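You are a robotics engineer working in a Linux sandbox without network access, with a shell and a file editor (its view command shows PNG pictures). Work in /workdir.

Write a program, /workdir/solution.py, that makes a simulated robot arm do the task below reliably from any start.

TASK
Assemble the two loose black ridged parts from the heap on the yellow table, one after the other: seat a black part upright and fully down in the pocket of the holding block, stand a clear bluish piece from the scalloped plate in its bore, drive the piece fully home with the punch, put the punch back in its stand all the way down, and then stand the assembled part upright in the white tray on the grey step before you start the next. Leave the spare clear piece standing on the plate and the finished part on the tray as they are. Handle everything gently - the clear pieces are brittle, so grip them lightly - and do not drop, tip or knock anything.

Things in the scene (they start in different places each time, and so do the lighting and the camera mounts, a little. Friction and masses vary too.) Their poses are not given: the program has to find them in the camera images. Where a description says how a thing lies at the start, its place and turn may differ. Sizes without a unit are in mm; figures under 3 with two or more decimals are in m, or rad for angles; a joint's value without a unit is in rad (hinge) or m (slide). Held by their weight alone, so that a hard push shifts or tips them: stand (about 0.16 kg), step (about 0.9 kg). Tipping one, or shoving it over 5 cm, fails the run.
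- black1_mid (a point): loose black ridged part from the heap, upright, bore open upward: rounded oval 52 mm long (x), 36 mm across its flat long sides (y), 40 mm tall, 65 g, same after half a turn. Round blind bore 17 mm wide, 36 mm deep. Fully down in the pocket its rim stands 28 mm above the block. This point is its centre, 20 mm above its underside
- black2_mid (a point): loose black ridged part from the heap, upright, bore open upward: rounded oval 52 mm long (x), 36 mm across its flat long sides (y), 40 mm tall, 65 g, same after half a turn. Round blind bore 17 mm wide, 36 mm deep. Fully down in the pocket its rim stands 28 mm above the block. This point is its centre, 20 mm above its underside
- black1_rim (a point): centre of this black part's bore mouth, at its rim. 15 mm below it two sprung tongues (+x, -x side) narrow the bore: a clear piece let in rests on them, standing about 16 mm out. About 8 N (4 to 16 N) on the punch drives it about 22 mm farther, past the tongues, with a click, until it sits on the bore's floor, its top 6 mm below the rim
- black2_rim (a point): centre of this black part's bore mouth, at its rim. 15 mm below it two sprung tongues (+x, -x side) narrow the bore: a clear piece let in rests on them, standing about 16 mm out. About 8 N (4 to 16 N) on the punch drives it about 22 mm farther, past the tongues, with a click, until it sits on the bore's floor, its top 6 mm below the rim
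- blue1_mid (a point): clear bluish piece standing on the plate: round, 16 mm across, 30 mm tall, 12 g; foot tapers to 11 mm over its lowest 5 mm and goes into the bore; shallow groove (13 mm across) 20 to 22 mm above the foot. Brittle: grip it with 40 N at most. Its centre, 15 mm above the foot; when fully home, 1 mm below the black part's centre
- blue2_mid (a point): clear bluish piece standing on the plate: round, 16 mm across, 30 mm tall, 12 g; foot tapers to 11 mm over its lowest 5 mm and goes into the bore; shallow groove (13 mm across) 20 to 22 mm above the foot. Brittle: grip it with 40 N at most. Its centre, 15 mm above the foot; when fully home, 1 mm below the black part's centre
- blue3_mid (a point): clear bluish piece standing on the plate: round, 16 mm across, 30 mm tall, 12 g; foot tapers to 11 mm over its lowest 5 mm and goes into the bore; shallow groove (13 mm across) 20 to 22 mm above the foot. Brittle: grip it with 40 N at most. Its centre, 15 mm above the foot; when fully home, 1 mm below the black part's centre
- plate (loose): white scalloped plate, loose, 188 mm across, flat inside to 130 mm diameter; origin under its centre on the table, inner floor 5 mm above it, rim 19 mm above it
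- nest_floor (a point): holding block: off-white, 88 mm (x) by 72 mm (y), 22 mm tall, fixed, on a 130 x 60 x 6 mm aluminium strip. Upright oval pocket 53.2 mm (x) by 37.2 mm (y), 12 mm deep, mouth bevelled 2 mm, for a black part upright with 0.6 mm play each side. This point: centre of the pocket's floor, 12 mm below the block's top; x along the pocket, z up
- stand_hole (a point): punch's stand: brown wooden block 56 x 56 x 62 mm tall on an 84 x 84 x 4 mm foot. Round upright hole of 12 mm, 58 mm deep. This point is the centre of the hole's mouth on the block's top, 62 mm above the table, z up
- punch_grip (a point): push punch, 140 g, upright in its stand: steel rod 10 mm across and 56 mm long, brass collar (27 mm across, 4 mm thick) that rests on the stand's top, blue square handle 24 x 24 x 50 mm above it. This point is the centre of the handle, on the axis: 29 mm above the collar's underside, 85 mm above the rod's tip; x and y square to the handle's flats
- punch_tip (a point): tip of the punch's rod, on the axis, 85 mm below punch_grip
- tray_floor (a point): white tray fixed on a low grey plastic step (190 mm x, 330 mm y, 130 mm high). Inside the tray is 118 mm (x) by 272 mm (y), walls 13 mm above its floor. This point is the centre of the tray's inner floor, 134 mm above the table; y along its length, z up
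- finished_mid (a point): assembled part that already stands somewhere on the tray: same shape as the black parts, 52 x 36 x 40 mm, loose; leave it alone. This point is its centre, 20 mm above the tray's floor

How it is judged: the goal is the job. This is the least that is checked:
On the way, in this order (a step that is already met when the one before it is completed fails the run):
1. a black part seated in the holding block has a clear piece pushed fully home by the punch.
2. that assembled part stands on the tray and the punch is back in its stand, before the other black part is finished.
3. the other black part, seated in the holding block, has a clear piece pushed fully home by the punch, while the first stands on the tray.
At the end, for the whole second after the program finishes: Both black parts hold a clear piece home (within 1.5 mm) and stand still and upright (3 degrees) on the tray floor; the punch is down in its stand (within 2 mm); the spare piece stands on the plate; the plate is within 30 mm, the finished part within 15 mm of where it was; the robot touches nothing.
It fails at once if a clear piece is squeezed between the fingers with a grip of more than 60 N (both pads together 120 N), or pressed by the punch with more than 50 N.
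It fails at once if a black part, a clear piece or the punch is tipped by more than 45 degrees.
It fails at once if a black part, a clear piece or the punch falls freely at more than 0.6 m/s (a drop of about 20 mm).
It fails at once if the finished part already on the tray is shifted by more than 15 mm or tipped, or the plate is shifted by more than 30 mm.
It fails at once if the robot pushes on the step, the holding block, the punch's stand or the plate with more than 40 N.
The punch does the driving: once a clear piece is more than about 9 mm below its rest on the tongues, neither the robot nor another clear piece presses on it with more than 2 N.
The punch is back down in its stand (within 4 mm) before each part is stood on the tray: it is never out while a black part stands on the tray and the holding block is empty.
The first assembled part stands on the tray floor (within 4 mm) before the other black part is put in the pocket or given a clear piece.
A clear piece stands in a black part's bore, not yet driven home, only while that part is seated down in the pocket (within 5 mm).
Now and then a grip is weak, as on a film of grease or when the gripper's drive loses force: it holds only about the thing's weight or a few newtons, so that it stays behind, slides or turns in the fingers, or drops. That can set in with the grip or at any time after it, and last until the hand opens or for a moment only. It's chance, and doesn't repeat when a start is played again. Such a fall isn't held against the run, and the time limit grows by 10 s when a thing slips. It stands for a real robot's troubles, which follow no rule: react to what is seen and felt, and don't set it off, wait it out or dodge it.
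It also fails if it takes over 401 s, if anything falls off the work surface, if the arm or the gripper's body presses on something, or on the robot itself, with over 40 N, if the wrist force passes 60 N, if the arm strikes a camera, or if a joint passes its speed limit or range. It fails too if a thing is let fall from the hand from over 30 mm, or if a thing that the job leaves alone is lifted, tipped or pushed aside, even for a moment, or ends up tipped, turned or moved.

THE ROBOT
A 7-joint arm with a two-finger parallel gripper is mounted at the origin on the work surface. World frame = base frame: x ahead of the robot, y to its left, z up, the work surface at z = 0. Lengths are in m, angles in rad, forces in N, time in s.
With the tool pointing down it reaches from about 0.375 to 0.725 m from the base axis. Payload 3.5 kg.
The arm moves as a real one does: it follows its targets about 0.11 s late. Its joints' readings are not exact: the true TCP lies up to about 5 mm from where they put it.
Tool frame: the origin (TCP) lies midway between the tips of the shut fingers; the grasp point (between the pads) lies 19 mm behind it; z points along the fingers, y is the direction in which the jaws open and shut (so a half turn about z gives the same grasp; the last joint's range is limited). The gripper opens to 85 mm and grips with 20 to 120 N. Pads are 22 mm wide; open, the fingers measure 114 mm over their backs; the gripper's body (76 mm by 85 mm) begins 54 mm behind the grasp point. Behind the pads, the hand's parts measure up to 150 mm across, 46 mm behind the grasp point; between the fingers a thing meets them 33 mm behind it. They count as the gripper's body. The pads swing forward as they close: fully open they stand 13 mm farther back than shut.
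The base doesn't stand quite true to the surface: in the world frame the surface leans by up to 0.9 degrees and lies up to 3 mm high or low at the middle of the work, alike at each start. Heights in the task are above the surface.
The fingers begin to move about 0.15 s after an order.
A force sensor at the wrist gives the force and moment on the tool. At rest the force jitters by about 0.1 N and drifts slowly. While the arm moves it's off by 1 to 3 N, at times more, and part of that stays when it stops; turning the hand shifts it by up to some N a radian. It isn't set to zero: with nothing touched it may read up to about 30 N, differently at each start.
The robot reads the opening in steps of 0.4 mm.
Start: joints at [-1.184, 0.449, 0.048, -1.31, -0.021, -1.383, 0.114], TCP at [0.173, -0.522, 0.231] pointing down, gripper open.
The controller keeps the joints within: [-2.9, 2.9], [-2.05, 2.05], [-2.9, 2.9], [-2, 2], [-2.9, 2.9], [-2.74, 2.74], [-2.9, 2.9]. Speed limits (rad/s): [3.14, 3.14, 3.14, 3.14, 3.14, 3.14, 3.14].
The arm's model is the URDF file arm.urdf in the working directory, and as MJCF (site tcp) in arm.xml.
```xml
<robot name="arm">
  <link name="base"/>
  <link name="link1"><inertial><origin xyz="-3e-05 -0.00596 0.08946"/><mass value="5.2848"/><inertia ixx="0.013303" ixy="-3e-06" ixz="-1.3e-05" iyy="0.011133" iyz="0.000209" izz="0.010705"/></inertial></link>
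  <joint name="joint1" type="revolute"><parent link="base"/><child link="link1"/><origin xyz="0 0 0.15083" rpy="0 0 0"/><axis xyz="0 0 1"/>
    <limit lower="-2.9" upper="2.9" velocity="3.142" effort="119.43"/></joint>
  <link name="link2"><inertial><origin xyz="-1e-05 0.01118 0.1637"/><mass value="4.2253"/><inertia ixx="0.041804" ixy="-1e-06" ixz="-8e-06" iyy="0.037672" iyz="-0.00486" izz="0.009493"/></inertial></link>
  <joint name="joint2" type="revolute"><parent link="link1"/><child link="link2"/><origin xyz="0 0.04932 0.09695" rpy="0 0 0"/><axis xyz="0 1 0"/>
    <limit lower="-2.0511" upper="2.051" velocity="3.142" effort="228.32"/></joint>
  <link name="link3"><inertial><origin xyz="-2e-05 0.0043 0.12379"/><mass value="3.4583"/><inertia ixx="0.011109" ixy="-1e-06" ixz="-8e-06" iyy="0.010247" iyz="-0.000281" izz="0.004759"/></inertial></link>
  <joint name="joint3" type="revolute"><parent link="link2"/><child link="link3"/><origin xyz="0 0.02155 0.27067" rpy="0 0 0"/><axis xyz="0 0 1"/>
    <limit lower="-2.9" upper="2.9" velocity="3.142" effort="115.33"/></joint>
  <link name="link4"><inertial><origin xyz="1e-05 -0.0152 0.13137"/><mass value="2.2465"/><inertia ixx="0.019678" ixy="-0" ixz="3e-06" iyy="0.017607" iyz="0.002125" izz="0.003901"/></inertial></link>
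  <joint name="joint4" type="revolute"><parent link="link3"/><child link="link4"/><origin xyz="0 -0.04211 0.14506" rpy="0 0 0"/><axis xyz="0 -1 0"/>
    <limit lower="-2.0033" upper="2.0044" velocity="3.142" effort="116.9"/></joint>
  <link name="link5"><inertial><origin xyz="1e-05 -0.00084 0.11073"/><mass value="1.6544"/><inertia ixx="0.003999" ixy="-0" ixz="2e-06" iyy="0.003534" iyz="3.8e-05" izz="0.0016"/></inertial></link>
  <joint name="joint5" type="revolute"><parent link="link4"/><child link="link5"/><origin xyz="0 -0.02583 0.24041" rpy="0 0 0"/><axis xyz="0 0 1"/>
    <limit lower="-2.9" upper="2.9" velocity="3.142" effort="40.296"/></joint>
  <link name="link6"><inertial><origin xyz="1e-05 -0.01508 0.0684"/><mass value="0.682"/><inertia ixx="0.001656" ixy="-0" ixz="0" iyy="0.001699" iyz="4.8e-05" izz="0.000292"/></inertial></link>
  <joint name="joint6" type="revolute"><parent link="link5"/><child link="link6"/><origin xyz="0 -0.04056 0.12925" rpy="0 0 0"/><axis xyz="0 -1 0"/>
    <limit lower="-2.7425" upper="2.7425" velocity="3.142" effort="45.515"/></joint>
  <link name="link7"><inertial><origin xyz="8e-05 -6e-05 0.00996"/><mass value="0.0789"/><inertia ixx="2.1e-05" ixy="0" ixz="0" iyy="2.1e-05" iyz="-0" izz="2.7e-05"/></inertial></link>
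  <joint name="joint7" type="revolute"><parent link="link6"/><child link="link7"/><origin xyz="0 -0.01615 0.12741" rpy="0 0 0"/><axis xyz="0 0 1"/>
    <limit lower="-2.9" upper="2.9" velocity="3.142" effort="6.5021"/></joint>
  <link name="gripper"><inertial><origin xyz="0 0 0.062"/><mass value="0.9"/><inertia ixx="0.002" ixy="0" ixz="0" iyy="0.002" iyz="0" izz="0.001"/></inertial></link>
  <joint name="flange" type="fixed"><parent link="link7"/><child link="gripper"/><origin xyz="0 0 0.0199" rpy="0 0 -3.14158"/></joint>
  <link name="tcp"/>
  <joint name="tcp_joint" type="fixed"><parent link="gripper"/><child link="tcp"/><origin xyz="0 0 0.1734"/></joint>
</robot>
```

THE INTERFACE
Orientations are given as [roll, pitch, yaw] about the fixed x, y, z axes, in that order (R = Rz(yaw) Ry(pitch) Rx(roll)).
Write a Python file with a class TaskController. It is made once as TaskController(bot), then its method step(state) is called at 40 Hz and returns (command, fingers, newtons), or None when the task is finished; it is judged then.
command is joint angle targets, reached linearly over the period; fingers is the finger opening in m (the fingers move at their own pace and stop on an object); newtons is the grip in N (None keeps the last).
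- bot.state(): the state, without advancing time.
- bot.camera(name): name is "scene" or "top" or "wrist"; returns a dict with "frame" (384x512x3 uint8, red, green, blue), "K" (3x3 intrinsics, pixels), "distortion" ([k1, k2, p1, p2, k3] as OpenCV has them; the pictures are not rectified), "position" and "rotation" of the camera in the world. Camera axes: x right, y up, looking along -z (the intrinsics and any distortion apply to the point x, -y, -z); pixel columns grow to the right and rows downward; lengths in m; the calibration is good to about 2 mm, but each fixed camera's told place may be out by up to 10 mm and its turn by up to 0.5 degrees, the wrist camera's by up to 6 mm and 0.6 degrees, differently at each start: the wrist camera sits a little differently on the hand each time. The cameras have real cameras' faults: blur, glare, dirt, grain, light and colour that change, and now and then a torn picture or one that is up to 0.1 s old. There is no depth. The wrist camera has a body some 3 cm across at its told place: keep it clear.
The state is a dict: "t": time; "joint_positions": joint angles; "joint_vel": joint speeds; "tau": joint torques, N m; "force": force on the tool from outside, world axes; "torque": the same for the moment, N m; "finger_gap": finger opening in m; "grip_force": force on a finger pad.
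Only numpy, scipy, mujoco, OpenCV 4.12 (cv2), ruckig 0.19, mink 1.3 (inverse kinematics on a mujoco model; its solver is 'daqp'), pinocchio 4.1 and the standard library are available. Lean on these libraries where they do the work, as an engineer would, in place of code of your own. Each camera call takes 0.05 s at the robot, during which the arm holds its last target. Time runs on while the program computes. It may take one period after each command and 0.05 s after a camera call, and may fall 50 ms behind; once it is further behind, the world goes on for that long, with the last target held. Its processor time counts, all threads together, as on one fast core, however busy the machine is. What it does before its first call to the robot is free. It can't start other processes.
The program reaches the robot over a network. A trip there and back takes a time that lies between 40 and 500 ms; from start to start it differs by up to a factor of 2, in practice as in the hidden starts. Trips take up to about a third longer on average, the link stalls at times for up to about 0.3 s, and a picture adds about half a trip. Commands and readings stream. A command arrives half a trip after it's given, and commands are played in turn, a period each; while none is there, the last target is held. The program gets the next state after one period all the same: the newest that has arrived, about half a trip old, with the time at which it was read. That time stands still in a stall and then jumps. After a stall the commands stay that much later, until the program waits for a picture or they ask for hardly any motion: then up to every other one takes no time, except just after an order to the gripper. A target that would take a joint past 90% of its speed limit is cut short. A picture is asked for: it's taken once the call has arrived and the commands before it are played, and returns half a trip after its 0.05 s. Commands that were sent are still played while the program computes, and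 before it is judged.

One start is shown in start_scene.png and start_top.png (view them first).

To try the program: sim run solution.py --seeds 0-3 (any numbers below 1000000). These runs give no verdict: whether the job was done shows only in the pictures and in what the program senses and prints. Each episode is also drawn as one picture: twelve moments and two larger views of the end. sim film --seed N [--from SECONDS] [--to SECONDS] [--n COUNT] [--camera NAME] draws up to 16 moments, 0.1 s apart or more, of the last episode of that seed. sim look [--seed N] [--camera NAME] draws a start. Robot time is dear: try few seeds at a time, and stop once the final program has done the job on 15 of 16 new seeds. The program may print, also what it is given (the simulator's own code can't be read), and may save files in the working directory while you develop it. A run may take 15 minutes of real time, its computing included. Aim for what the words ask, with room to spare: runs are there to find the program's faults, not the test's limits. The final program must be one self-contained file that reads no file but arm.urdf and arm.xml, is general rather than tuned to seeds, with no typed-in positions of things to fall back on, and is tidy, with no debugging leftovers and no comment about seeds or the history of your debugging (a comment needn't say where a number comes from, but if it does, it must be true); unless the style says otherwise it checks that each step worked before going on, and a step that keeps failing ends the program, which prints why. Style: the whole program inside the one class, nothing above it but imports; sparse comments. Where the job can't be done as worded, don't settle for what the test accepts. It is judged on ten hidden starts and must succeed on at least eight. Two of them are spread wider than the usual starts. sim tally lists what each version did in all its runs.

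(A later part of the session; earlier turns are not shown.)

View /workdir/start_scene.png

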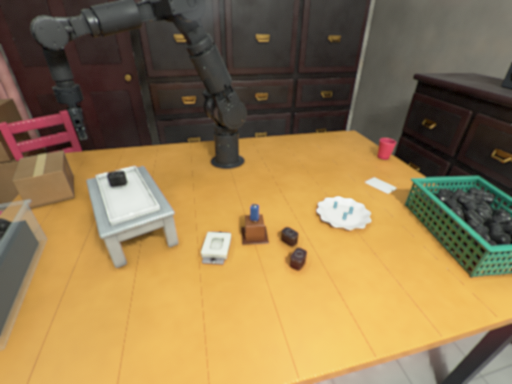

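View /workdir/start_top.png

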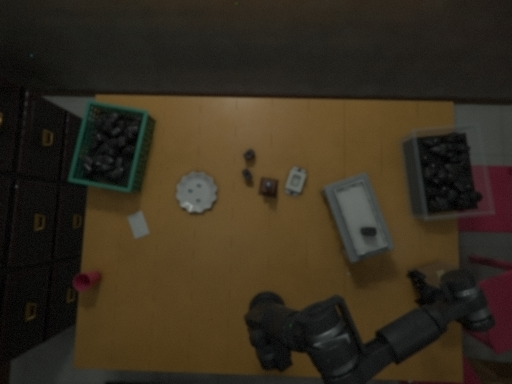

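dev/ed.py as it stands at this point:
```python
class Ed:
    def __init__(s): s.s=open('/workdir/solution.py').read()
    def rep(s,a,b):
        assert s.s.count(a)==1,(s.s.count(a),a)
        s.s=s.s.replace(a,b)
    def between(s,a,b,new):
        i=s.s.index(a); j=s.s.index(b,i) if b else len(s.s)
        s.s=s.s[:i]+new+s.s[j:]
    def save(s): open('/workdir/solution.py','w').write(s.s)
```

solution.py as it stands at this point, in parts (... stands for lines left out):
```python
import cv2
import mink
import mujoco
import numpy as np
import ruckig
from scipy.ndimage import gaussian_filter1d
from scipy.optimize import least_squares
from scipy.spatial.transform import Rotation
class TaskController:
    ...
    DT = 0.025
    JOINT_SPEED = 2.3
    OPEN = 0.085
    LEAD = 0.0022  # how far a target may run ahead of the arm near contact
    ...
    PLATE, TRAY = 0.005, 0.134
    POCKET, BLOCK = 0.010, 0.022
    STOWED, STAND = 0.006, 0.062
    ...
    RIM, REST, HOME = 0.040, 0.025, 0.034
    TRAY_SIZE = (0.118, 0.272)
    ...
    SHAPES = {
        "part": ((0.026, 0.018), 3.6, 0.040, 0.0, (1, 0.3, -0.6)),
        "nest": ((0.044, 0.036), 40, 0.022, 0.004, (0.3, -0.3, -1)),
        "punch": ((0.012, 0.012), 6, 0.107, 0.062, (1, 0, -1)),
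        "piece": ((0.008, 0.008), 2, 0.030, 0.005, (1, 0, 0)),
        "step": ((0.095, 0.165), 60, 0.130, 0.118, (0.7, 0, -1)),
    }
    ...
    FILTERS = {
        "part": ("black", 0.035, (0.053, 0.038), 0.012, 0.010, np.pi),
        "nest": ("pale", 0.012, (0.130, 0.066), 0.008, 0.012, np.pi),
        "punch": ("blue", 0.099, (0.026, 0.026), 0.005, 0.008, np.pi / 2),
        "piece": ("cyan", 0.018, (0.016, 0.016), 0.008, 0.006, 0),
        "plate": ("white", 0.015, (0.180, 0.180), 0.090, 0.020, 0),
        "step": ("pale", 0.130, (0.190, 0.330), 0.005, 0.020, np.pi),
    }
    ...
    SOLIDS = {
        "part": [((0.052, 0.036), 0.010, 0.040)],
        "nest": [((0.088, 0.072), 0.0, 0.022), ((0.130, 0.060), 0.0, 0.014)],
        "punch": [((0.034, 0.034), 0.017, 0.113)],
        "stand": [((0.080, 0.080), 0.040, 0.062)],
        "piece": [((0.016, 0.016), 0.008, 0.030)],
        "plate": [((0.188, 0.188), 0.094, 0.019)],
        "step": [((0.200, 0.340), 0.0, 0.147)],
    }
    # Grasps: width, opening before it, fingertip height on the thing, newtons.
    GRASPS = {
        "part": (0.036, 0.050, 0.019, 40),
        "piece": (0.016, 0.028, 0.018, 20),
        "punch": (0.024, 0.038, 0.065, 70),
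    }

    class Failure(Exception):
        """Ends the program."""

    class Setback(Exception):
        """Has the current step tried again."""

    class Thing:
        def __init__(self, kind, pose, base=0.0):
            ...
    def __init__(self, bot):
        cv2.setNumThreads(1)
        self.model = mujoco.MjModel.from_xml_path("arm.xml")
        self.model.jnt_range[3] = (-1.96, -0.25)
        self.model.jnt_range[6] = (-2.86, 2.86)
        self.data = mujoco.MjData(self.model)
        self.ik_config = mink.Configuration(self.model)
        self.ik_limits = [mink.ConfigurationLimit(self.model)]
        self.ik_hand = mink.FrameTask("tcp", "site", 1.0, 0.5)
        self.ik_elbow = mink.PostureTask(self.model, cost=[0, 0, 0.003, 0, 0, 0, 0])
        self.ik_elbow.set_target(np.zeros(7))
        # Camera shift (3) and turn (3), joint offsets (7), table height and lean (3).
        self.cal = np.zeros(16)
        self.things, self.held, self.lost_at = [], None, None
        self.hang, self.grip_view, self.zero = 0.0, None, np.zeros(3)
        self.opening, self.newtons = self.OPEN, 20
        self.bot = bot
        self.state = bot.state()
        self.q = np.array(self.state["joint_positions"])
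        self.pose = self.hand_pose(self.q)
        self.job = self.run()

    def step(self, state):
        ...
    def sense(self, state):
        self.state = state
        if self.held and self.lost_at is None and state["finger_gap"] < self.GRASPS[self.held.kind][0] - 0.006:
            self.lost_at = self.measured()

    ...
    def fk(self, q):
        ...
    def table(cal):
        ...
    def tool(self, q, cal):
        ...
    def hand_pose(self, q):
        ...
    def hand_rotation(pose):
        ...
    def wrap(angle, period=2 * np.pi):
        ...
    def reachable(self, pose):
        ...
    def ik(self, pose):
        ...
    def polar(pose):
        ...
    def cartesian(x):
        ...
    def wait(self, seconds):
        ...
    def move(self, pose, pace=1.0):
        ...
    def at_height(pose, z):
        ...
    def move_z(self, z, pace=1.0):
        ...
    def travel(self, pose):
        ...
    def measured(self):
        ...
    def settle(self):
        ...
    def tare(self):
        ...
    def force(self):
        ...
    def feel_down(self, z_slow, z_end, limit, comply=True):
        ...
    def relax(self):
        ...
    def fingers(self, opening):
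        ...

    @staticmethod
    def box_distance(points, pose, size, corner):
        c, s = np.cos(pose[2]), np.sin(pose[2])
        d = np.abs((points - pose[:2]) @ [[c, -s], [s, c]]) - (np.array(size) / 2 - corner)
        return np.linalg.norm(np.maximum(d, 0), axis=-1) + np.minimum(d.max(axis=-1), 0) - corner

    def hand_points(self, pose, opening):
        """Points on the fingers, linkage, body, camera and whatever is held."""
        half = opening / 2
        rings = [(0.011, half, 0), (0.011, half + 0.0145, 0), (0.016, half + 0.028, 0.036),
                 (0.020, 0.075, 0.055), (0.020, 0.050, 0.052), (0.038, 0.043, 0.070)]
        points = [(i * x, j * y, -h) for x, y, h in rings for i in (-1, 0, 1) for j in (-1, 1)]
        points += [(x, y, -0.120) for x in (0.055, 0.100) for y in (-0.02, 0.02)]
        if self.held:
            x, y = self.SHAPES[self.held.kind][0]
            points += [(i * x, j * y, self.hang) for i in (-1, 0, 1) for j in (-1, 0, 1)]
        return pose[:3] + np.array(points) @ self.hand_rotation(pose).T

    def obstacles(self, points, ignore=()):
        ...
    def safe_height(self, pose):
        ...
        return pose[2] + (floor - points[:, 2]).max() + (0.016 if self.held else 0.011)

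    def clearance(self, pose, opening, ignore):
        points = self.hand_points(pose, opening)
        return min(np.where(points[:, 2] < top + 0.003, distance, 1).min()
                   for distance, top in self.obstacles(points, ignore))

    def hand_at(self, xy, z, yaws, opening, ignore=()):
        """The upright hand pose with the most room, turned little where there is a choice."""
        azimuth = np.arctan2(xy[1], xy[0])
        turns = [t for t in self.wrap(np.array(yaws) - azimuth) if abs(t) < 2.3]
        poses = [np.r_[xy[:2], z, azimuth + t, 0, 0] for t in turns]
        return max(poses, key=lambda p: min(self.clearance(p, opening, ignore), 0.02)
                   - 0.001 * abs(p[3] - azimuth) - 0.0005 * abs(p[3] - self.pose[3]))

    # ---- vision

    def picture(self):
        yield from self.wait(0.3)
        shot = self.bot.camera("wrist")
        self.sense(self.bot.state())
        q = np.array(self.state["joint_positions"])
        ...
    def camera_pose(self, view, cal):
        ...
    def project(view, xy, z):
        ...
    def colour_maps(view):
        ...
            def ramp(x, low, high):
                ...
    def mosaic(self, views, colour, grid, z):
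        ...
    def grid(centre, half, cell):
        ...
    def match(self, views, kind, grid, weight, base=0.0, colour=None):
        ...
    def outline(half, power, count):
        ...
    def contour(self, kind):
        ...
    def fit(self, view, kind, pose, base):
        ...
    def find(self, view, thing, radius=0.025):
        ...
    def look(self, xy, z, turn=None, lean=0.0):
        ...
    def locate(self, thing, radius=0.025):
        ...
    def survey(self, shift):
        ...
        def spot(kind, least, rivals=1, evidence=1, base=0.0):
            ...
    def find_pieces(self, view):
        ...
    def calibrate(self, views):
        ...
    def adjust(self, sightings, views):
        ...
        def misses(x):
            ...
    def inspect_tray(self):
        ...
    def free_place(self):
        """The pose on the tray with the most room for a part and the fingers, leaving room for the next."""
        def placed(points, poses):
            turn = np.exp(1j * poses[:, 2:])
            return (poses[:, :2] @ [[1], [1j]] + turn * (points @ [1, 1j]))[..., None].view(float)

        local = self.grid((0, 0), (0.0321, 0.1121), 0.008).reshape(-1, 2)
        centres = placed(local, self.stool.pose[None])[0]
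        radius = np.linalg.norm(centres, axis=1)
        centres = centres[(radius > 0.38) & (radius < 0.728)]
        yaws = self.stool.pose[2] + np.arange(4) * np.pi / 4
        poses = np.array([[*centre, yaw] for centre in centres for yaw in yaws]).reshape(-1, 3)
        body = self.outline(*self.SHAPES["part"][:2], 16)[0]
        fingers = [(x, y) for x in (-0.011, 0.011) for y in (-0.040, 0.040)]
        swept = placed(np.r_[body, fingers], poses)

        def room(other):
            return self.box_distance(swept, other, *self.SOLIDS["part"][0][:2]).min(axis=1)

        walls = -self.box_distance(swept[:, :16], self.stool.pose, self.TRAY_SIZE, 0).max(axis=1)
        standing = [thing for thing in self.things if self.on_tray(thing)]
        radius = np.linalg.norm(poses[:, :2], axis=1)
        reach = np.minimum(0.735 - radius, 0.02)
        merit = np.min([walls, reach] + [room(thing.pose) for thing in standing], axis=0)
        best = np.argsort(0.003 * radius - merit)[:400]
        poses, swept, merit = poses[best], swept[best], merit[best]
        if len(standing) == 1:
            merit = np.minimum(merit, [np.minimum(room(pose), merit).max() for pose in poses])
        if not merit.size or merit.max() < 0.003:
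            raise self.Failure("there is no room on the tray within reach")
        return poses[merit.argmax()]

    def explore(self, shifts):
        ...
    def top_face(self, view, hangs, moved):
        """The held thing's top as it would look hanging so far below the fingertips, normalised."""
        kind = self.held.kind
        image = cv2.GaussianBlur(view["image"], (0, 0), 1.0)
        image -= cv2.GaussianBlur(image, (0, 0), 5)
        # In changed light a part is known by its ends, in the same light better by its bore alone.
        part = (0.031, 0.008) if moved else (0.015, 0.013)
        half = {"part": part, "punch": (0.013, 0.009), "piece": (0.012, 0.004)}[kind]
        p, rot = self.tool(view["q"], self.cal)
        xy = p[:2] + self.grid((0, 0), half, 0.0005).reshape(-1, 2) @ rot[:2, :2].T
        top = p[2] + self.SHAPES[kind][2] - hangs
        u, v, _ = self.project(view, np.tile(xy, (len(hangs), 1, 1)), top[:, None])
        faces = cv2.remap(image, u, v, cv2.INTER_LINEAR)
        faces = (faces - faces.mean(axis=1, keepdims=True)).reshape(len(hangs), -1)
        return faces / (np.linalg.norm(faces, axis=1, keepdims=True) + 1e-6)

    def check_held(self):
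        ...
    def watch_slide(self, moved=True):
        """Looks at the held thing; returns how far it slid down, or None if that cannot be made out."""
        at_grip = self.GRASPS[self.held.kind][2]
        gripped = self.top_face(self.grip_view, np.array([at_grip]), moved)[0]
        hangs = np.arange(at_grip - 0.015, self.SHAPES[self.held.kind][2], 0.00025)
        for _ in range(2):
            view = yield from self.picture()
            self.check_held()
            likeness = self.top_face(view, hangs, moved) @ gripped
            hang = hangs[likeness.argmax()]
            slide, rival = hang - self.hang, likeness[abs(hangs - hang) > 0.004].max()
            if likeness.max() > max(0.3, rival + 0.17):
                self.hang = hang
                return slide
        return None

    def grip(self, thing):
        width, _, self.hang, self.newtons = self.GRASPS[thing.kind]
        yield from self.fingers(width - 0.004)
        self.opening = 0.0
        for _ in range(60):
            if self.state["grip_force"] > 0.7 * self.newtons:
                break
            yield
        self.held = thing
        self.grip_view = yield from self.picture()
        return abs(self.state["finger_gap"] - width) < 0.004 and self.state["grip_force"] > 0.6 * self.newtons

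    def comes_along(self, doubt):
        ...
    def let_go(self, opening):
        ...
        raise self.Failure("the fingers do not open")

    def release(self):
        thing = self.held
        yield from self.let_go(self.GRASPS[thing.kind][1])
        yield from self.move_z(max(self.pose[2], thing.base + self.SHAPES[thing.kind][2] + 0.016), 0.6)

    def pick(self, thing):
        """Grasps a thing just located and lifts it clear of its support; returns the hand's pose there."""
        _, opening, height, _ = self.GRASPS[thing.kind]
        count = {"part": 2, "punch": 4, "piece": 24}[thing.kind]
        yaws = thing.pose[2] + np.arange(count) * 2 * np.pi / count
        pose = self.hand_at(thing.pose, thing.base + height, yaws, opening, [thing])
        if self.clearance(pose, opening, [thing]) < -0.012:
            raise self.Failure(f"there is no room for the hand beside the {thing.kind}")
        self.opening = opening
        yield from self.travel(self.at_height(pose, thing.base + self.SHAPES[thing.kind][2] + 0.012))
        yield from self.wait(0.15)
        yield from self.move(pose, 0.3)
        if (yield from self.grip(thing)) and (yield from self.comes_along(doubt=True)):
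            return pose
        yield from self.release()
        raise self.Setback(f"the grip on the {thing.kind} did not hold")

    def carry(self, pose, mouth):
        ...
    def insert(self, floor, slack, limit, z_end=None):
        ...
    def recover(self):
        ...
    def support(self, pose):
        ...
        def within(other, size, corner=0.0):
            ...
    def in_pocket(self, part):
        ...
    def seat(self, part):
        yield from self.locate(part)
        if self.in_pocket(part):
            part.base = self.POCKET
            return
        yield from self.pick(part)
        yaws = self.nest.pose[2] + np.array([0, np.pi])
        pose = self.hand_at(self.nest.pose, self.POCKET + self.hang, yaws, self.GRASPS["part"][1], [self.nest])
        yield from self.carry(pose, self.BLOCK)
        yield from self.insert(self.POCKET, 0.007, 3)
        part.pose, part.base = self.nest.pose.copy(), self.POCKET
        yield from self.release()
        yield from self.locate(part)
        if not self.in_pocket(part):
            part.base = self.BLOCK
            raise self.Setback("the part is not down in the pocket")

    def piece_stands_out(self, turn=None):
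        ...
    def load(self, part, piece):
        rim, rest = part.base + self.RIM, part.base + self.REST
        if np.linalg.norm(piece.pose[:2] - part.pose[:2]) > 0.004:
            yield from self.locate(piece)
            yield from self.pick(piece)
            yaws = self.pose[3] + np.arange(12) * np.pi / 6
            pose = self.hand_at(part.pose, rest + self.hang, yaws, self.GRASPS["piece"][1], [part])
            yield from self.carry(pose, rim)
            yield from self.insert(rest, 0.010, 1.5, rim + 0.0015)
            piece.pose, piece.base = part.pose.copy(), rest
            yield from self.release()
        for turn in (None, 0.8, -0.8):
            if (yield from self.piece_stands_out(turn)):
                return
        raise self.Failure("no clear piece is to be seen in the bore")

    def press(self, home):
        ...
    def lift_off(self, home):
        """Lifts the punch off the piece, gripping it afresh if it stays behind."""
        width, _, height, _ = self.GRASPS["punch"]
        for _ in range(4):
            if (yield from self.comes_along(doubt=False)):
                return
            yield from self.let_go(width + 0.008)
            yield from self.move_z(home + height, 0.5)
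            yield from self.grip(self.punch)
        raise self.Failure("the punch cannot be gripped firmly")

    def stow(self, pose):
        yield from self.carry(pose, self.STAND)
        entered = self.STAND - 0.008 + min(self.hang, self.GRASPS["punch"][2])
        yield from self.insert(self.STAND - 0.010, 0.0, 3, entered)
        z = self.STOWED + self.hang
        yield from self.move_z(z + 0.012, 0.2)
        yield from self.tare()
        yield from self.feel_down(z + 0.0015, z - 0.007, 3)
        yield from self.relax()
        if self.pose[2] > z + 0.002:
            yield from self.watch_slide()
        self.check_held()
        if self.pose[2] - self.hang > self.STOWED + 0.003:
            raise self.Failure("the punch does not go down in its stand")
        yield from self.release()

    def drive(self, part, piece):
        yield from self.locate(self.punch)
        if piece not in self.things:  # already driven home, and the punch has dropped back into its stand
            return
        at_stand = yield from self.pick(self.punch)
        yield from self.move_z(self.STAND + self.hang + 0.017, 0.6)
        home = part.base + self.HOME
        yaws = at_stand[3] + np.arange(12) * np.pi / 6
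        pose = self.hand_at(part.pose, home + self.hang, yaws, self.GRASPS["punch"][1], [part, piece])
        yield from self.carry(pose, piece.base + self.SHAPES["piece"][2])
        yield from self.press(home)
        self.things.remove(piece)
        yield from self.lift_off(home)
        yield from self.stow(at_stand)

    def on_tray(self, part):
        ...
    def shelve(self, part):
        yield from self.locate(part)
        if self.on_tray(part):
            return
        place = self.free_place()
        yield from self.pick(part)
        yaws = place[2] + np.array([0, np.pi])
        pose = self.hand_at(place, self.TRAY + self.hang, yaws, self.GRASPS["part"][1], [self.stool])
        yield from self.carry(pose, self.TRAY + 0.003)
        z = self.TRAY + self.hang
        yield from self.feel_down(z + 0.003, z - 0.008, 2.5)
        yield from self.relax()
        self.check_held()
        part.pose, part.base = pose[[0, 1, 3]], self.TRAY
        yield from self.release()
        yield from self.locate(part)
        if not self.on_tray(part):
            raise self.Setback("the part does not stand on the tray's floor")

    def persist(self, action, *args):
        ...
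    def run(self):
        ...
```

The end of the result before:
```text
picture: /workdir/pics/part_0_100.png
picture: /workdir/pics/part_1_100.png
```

```bash
cd /workdir/dev; python - <<'E'
from ed import *
e=Ed()
e.rep('"step": [((0.200, 0.340), 0.0, 0.147)],','"step": [((0.196, 0.336), 0.0, 0.130), ((0.130, 0.284), 0.0, 0.147)],')
e.rep("(x, y, -0.120) for x in (0.055, 0.100)","(x, y, -0.122) for x in (0.057, 0.097)")
e.rep("if abs(t) < 2.3]","if abs(t) < 2.5]")
e.between("    # Grasps: width","    class Failure",'''    # Ways to grasp, the preferred first: height is the fingertips' on the thing, turn the hand's against it.
    Grasp = namedtuple("Grasp", "width opening height newtons turn symmetry")
    GRASPS = {
        "part": [Grasp(0.036, 0.050, 0.019, 40, 0.0, 2), Grasp(0.052, 0.064, 0.018, 40, np.pi / 2, 2)],
        "piece": [Grasp(0.016, 0.028, 0.018, 20, 0.0, 24)],
        "punch": [Grasp(0.024, 0.038, 0.065, 70, 0.0, 4)],
    }

''')
e.rep("import cv2\n","from collections import namedtuple\n\nimport cv2\n")
e.rep("self.hang, self.grip_view, self.zero = 0.0, None, np.zeros(3)","self.grasp, self.hang, self.grip_view, self.zero = None, 0.0, None, np.zeros(3)")
e.rep("self.GRASPS[self.held.kind][0] - 0.006","self.grasp.width - 0.006")
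e.rep("            x, y = self.SHAPES[self.held.kind][0]\n","            x, y = self.held_half_size()\n")
e.rep('''    def hand_points(self''','''    def held_half_size(self):
        half = self.SHAPES[self.held.kind][0]
        return half[::-1] if self.grasp.turn else half

    def hand_points(self''')
e.between("    def hand_at(","    # ---- vision",'''    def hand_at(self, where, base, grasp, ignore, symmetry=None):
        """The hand's pose holding a thing at where, with the most room and little turn; and that room."""
        azimuth, count = np.arctan2(where[1], where[0]), symmetry or grasp.symmetry
        turns = self.wrap(where[2] + grasp.turn + np.arange(count) * 2 * np.pi / count - azimuth)
        poses = [np.r_[where[:2], base + grasp.height, azimuth + t, 0, 0] for t in turns if abs(t) < 2.5]
        return max(((pose, min(self.clearance(pose, grasp.opening, ignore), 0.02)) for pose in poses),
                   key=lambda c: c[1] - 0.001 * abs(c[0][3] - azimuth) - 0.0005 * abs(c[0][3] - self.pose[3]))

    def choose_grasp(self, thing, *visits):
        """The first grasp that leaves the hand room at the thing and at the places it will visit."""
        stops = [(thing.pose, thing.base), *visits]
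        rooms = [min(self.hand_at(*stop, grasp, [thing])[1] for stop in stops) for grasp in self.GRASPS[thing.kind]]
        if max(rooms) < -0.012:
            raise self.Failure(f"there is no room for the hand to take the {thing.kind}")
        self.grasp = self.GRASPS[thing.kind][np.argmax(np.minimum(rooms, 0.003))]

''')
e.rep('''        fingers = [(x, y) for x in (-0.011, 0.011) for y in (-0.040, 0.040)]
        swept = placed(np.r_[body, fingers], poses)
''','''        fingers = np.array([(i * 0.011, j * (self.grasp.opening / 2 + 0.015)) for i in (-1, 1) for j in (-1, 1)])
        swept = placed(np.r_[body, fingers[:, ::-1] if self.grasp.turn else fingers], poses)
''')
e.rep("part = (0.031, 0.008) if moved","part = (self.held_half_size()[0] + 0.005, 0.008) if moved")
e.rep('''        at_grip = self.GRASPS[self.held.kind][2]
        gripped = self.top_face(self.grip_view, np.array([at_grip]), moved)[0]
        hangs = np.arange(at_grip - 0.015''','''        gripped = self.top_face(self.grip_view, np.array([self.grasp.height]), moved)[0]
        hangs = np.arange(self.grasp.height - 0.015''')
e.rep("width, _, self.hang, self.newtons = self.GRASPS[thing.kind]","width, _, self.hang, self.newtons = self.grasp[:4]")
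e.rep("self.let_go(self.GRASPS[thing.kind][1])","self.let_go(self.grasp.opening)")
e.between("    def pick(self",'''        yield from self.travel(self.at_height(pose, thing.base''','''    def pick(self, thing):
        """Grasps a thing just located and lifts it clear of its support; returns the hand's pose there."""
        pose, _ = self.hand_at(thing.pose, thing.base, self.grasp, [thing])
        self.opening = self.grasp.opening
''')
e.rep('''        yield from self.pick(part)
        yaws = self.nest.pose[2] + np.array([0, np.pi])
        pose = self.hand_at(self.nest.pose, self.POCKET + self.hang, yaws, self.GRASPS["part"][1], [self.nest])
''','''        self.choose_grasp(part, (self.nest.pose, self.POCKET))
        yield from self.pick(part)
        pose, _ = self.hand_at(self.nest.pose, self.POCKET, self.grasp, [self.nest])
''')
e.rep('''            yield from self.pick(piece)
            yaws = self.pose[3] + np.arange(12) * np.pi / 6
            pose = self.hand_at(part.pose, rest + self.hang, yaws, self.GRASPS["piece"][1], [part])
''','''            self.choose_grasp(piece)
            yield from self.pick(piece)
            pose, _ = self.hand_at(part.pose, rest, self.grasp, [part])
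''')
e.rep('''        width, _, height, _ = self.GRASPS["punch"]
''','')
e.rep("self.let_go(width + 0.008)","self.let_go(self.grasp.width + 0.008)")
e.rep("self.move_z(home + height, 0.5)","self.move_z(home + self.grasp.height, 0.5)")
e.rep('min(self.hang, self.GRASPS["punch"][2])','min(self.hang, self.grasp.height)')
e.rep("        at_stand = yield from self.pick","        self.choose_grasp(self.punch)\n        at_stand = yield from self.pick")
e.rep('''        yaws = at_stand[3] + np.arange(12) * np.pi / 6
        pose = self.hand_at(part.pose, home + self.hang, yaws, self.GRASPS["punch"][1], [part, piece])
''','''        pose, _ = self.hand_at(part.pose, home, self.grasp, [part, piece], symmetry=24)
''')
e.rep('''        place = self.free_place()
        yield from self.pick(part)
        yaws = place[2] + np.array([0, np.pi])
        pose = self.hand_at(place, self.TRAY + self.hang, yaws, self.GRASPS["part"][1], [self.stool])
''','''        self.choose_grasp(part)
        place = self.free_place()
        yield from self.pick(part)
        pose, _ = self.hand_at(place, self.TRAY, self.grasp, [self.stool])
''')
e.rep("part.pose, part.base = pose[[0, 1, 3]], self.TRAY","part.pose, part.base = place, self.TRAY")
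e.save()
E
cd ..; grep -n "GRASPS" solution.py; awk 'length>120' solution.py; rm data/r_*; cat solution.py dev/wrap.py > dev/dbg3.py; cat >> dev/dbg3.py <<'E'
    def choose_grasp(s,thing,*v):
        super().choose_grasp(thing,*v)
        stops=[(thing.pose,thing.base),*v]
        print(thing.kind,[[round(s.hand_at(*st,g,[thing])[1],4) for st in stops] for g in s.GRASPS[thing.kind]],s.grasp.turn)
        if thing is s.parts[0]: s.grasp=s.GRASPS['part'][1]
    def watch_slide(s,moved=True):
        r=yield from super().watch_slide(moved)
        if s.held.kind=='part': print(' slide',r)
        return r
    def relax(s):
        print(' base',s.held.kind,round((s.measured()[2]-s.hang)*1e3,1),s.force())
        yield from super().relax()
E
time sim run dev/dbg3.py --seeds 100,15
```

```text
63:    GRASPS = {
341:        rooms = [min(self.hand_at(*stop, grasp, [thing])[1] for stop in stops) for grasp in self.GRASPS[thing.kind]]
344:        self.grasp = self.GRASPS[thing.kind][np.argmax(np.minimum(rooms, 0.003))]
seed 100: ran (240.44 s, 3.37 s of it while the program computed)
  peaks (forces smoothed over 0.04 s; joint_speed as a share of its limit): {'wrist_N': 23.05, 'joint_speed': 0.69}
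  printed:
    id 100809
    part [[np.float64(0.0067), np.float64(0.0101)], [0.02, np.float64(0.0066)]] 0.0
     slide 0.0005000000000000143
     slide -0.0007500000000000007
     base part 10.0 [-0.54 -0.26  3.45]
    piece [[0.02]] 0.0
     base piece 33.5 [-0.3  -0.27 -0.14]
    punch [[0.02]] 0.0
     base punch 54.5 [-0.29 -0.19  0.26]
     base punch 6.2 [-1.29  0.28  3.1 ]
    part [[np.float64(0.0103)], [np.float64(0.0065)]] 0.0
     slide 0.0002500000000000141
     slide -0.0002500000000000002
     base part 133.8 [-0.34  0.42  2.74]
    part [[0.02, np.float64(0.0101)], [0.02, np.float64(0.0066)]] 0.0
     slide 0.0030000000000000165
     base part 0.4 [ 0.01 -0.24  2.89]
    143 s: the grip on the part did not hold
    part [[0.02, np.float64(0.0101)], [0.02, np.float64(0.0066)]] 0.0
     slide 1.3877787807814457e-17
     slide 0.0
     base part 9.3 [-0.59 -0.11  3.64]
    piece [[0.02]] 0.0
     base piece 34.0 [-0.    0.1  -0.01]
    punch [[0.02]] 0.0
     base punch 54.5 [-0.03  0.11  0.53]
     base punch 6.5 [-1.15 -0.03  3.39]
    part [[np.float64(0.0101)], [np.float64(0.0065)]] 0.0
     slide 0.0002500000000000141
     slide 0.0002500000000000002
     base part 133.3 [-0.37 -0.19  2.67]
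    Done at 239 s
seed 15: ran (249.63 s, 3.88 s of it while the program computed)
  peaks (forces smoothed over 0.04 s; joint_speed as a share of its limit): {'wrist_N': 25.98, 'joint_speed': 0.72}
  printed:
    id 19110
    part [[0.02, 0.02], [0.02, 0.02]] 0.0
     slide 0.0005000000000000143
     slide -0.0010000000000000009
     base part 11.6 [-0.48  0.02  3.75]
    piece [[np.float64(0.0167)]] 0.0
     base piece 34.9 [-0.11 -0.01  1.55]
    punch [[0.02]] 0.0
     base punch 54.4 [ 0.1   0.02 -0.15]
     base punch 6.2 [-0.25  0.18  3.15]
    part [[0.02], [0.02]] 0.0
     slide 0.0002500000000000141
     slide -0.0002500000000000002
     base part 134.7 [0.14 0.23 2.51]
    part [[0.02, 0.02], [0.02, 0.02]] 0.0
     slide 1.3877787807814457e-17
     slide 0.0002500000000000002
     base part 10.4 [-0.2  -0.27  3.18]
    piece [[0.02]] 0.0
     base piece 34.8 [-0.34 -0.07  1.56]
    punch [[0.02]] 0.0
     base punch 54.5 [-0.03 -0.12 -0.22]
     base punch 6.2 [-0.67 -0.05  3.29]
    part [[0.02], [0.02]] 0.0
     slide -0.00024999999999998634
     slide 0.0002500000000000002
     base part 134.1 [-0.11  0.21  2.68]
    Done at 248 s
seed 15 drawn, picture: /workdir/pics/film_44_15.png
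seed 100 drawn, picture: /workdir/pics/film_44_100.png
2 run

real	6m0.008s
user	0m0.025s
sys	0m0.004s
```

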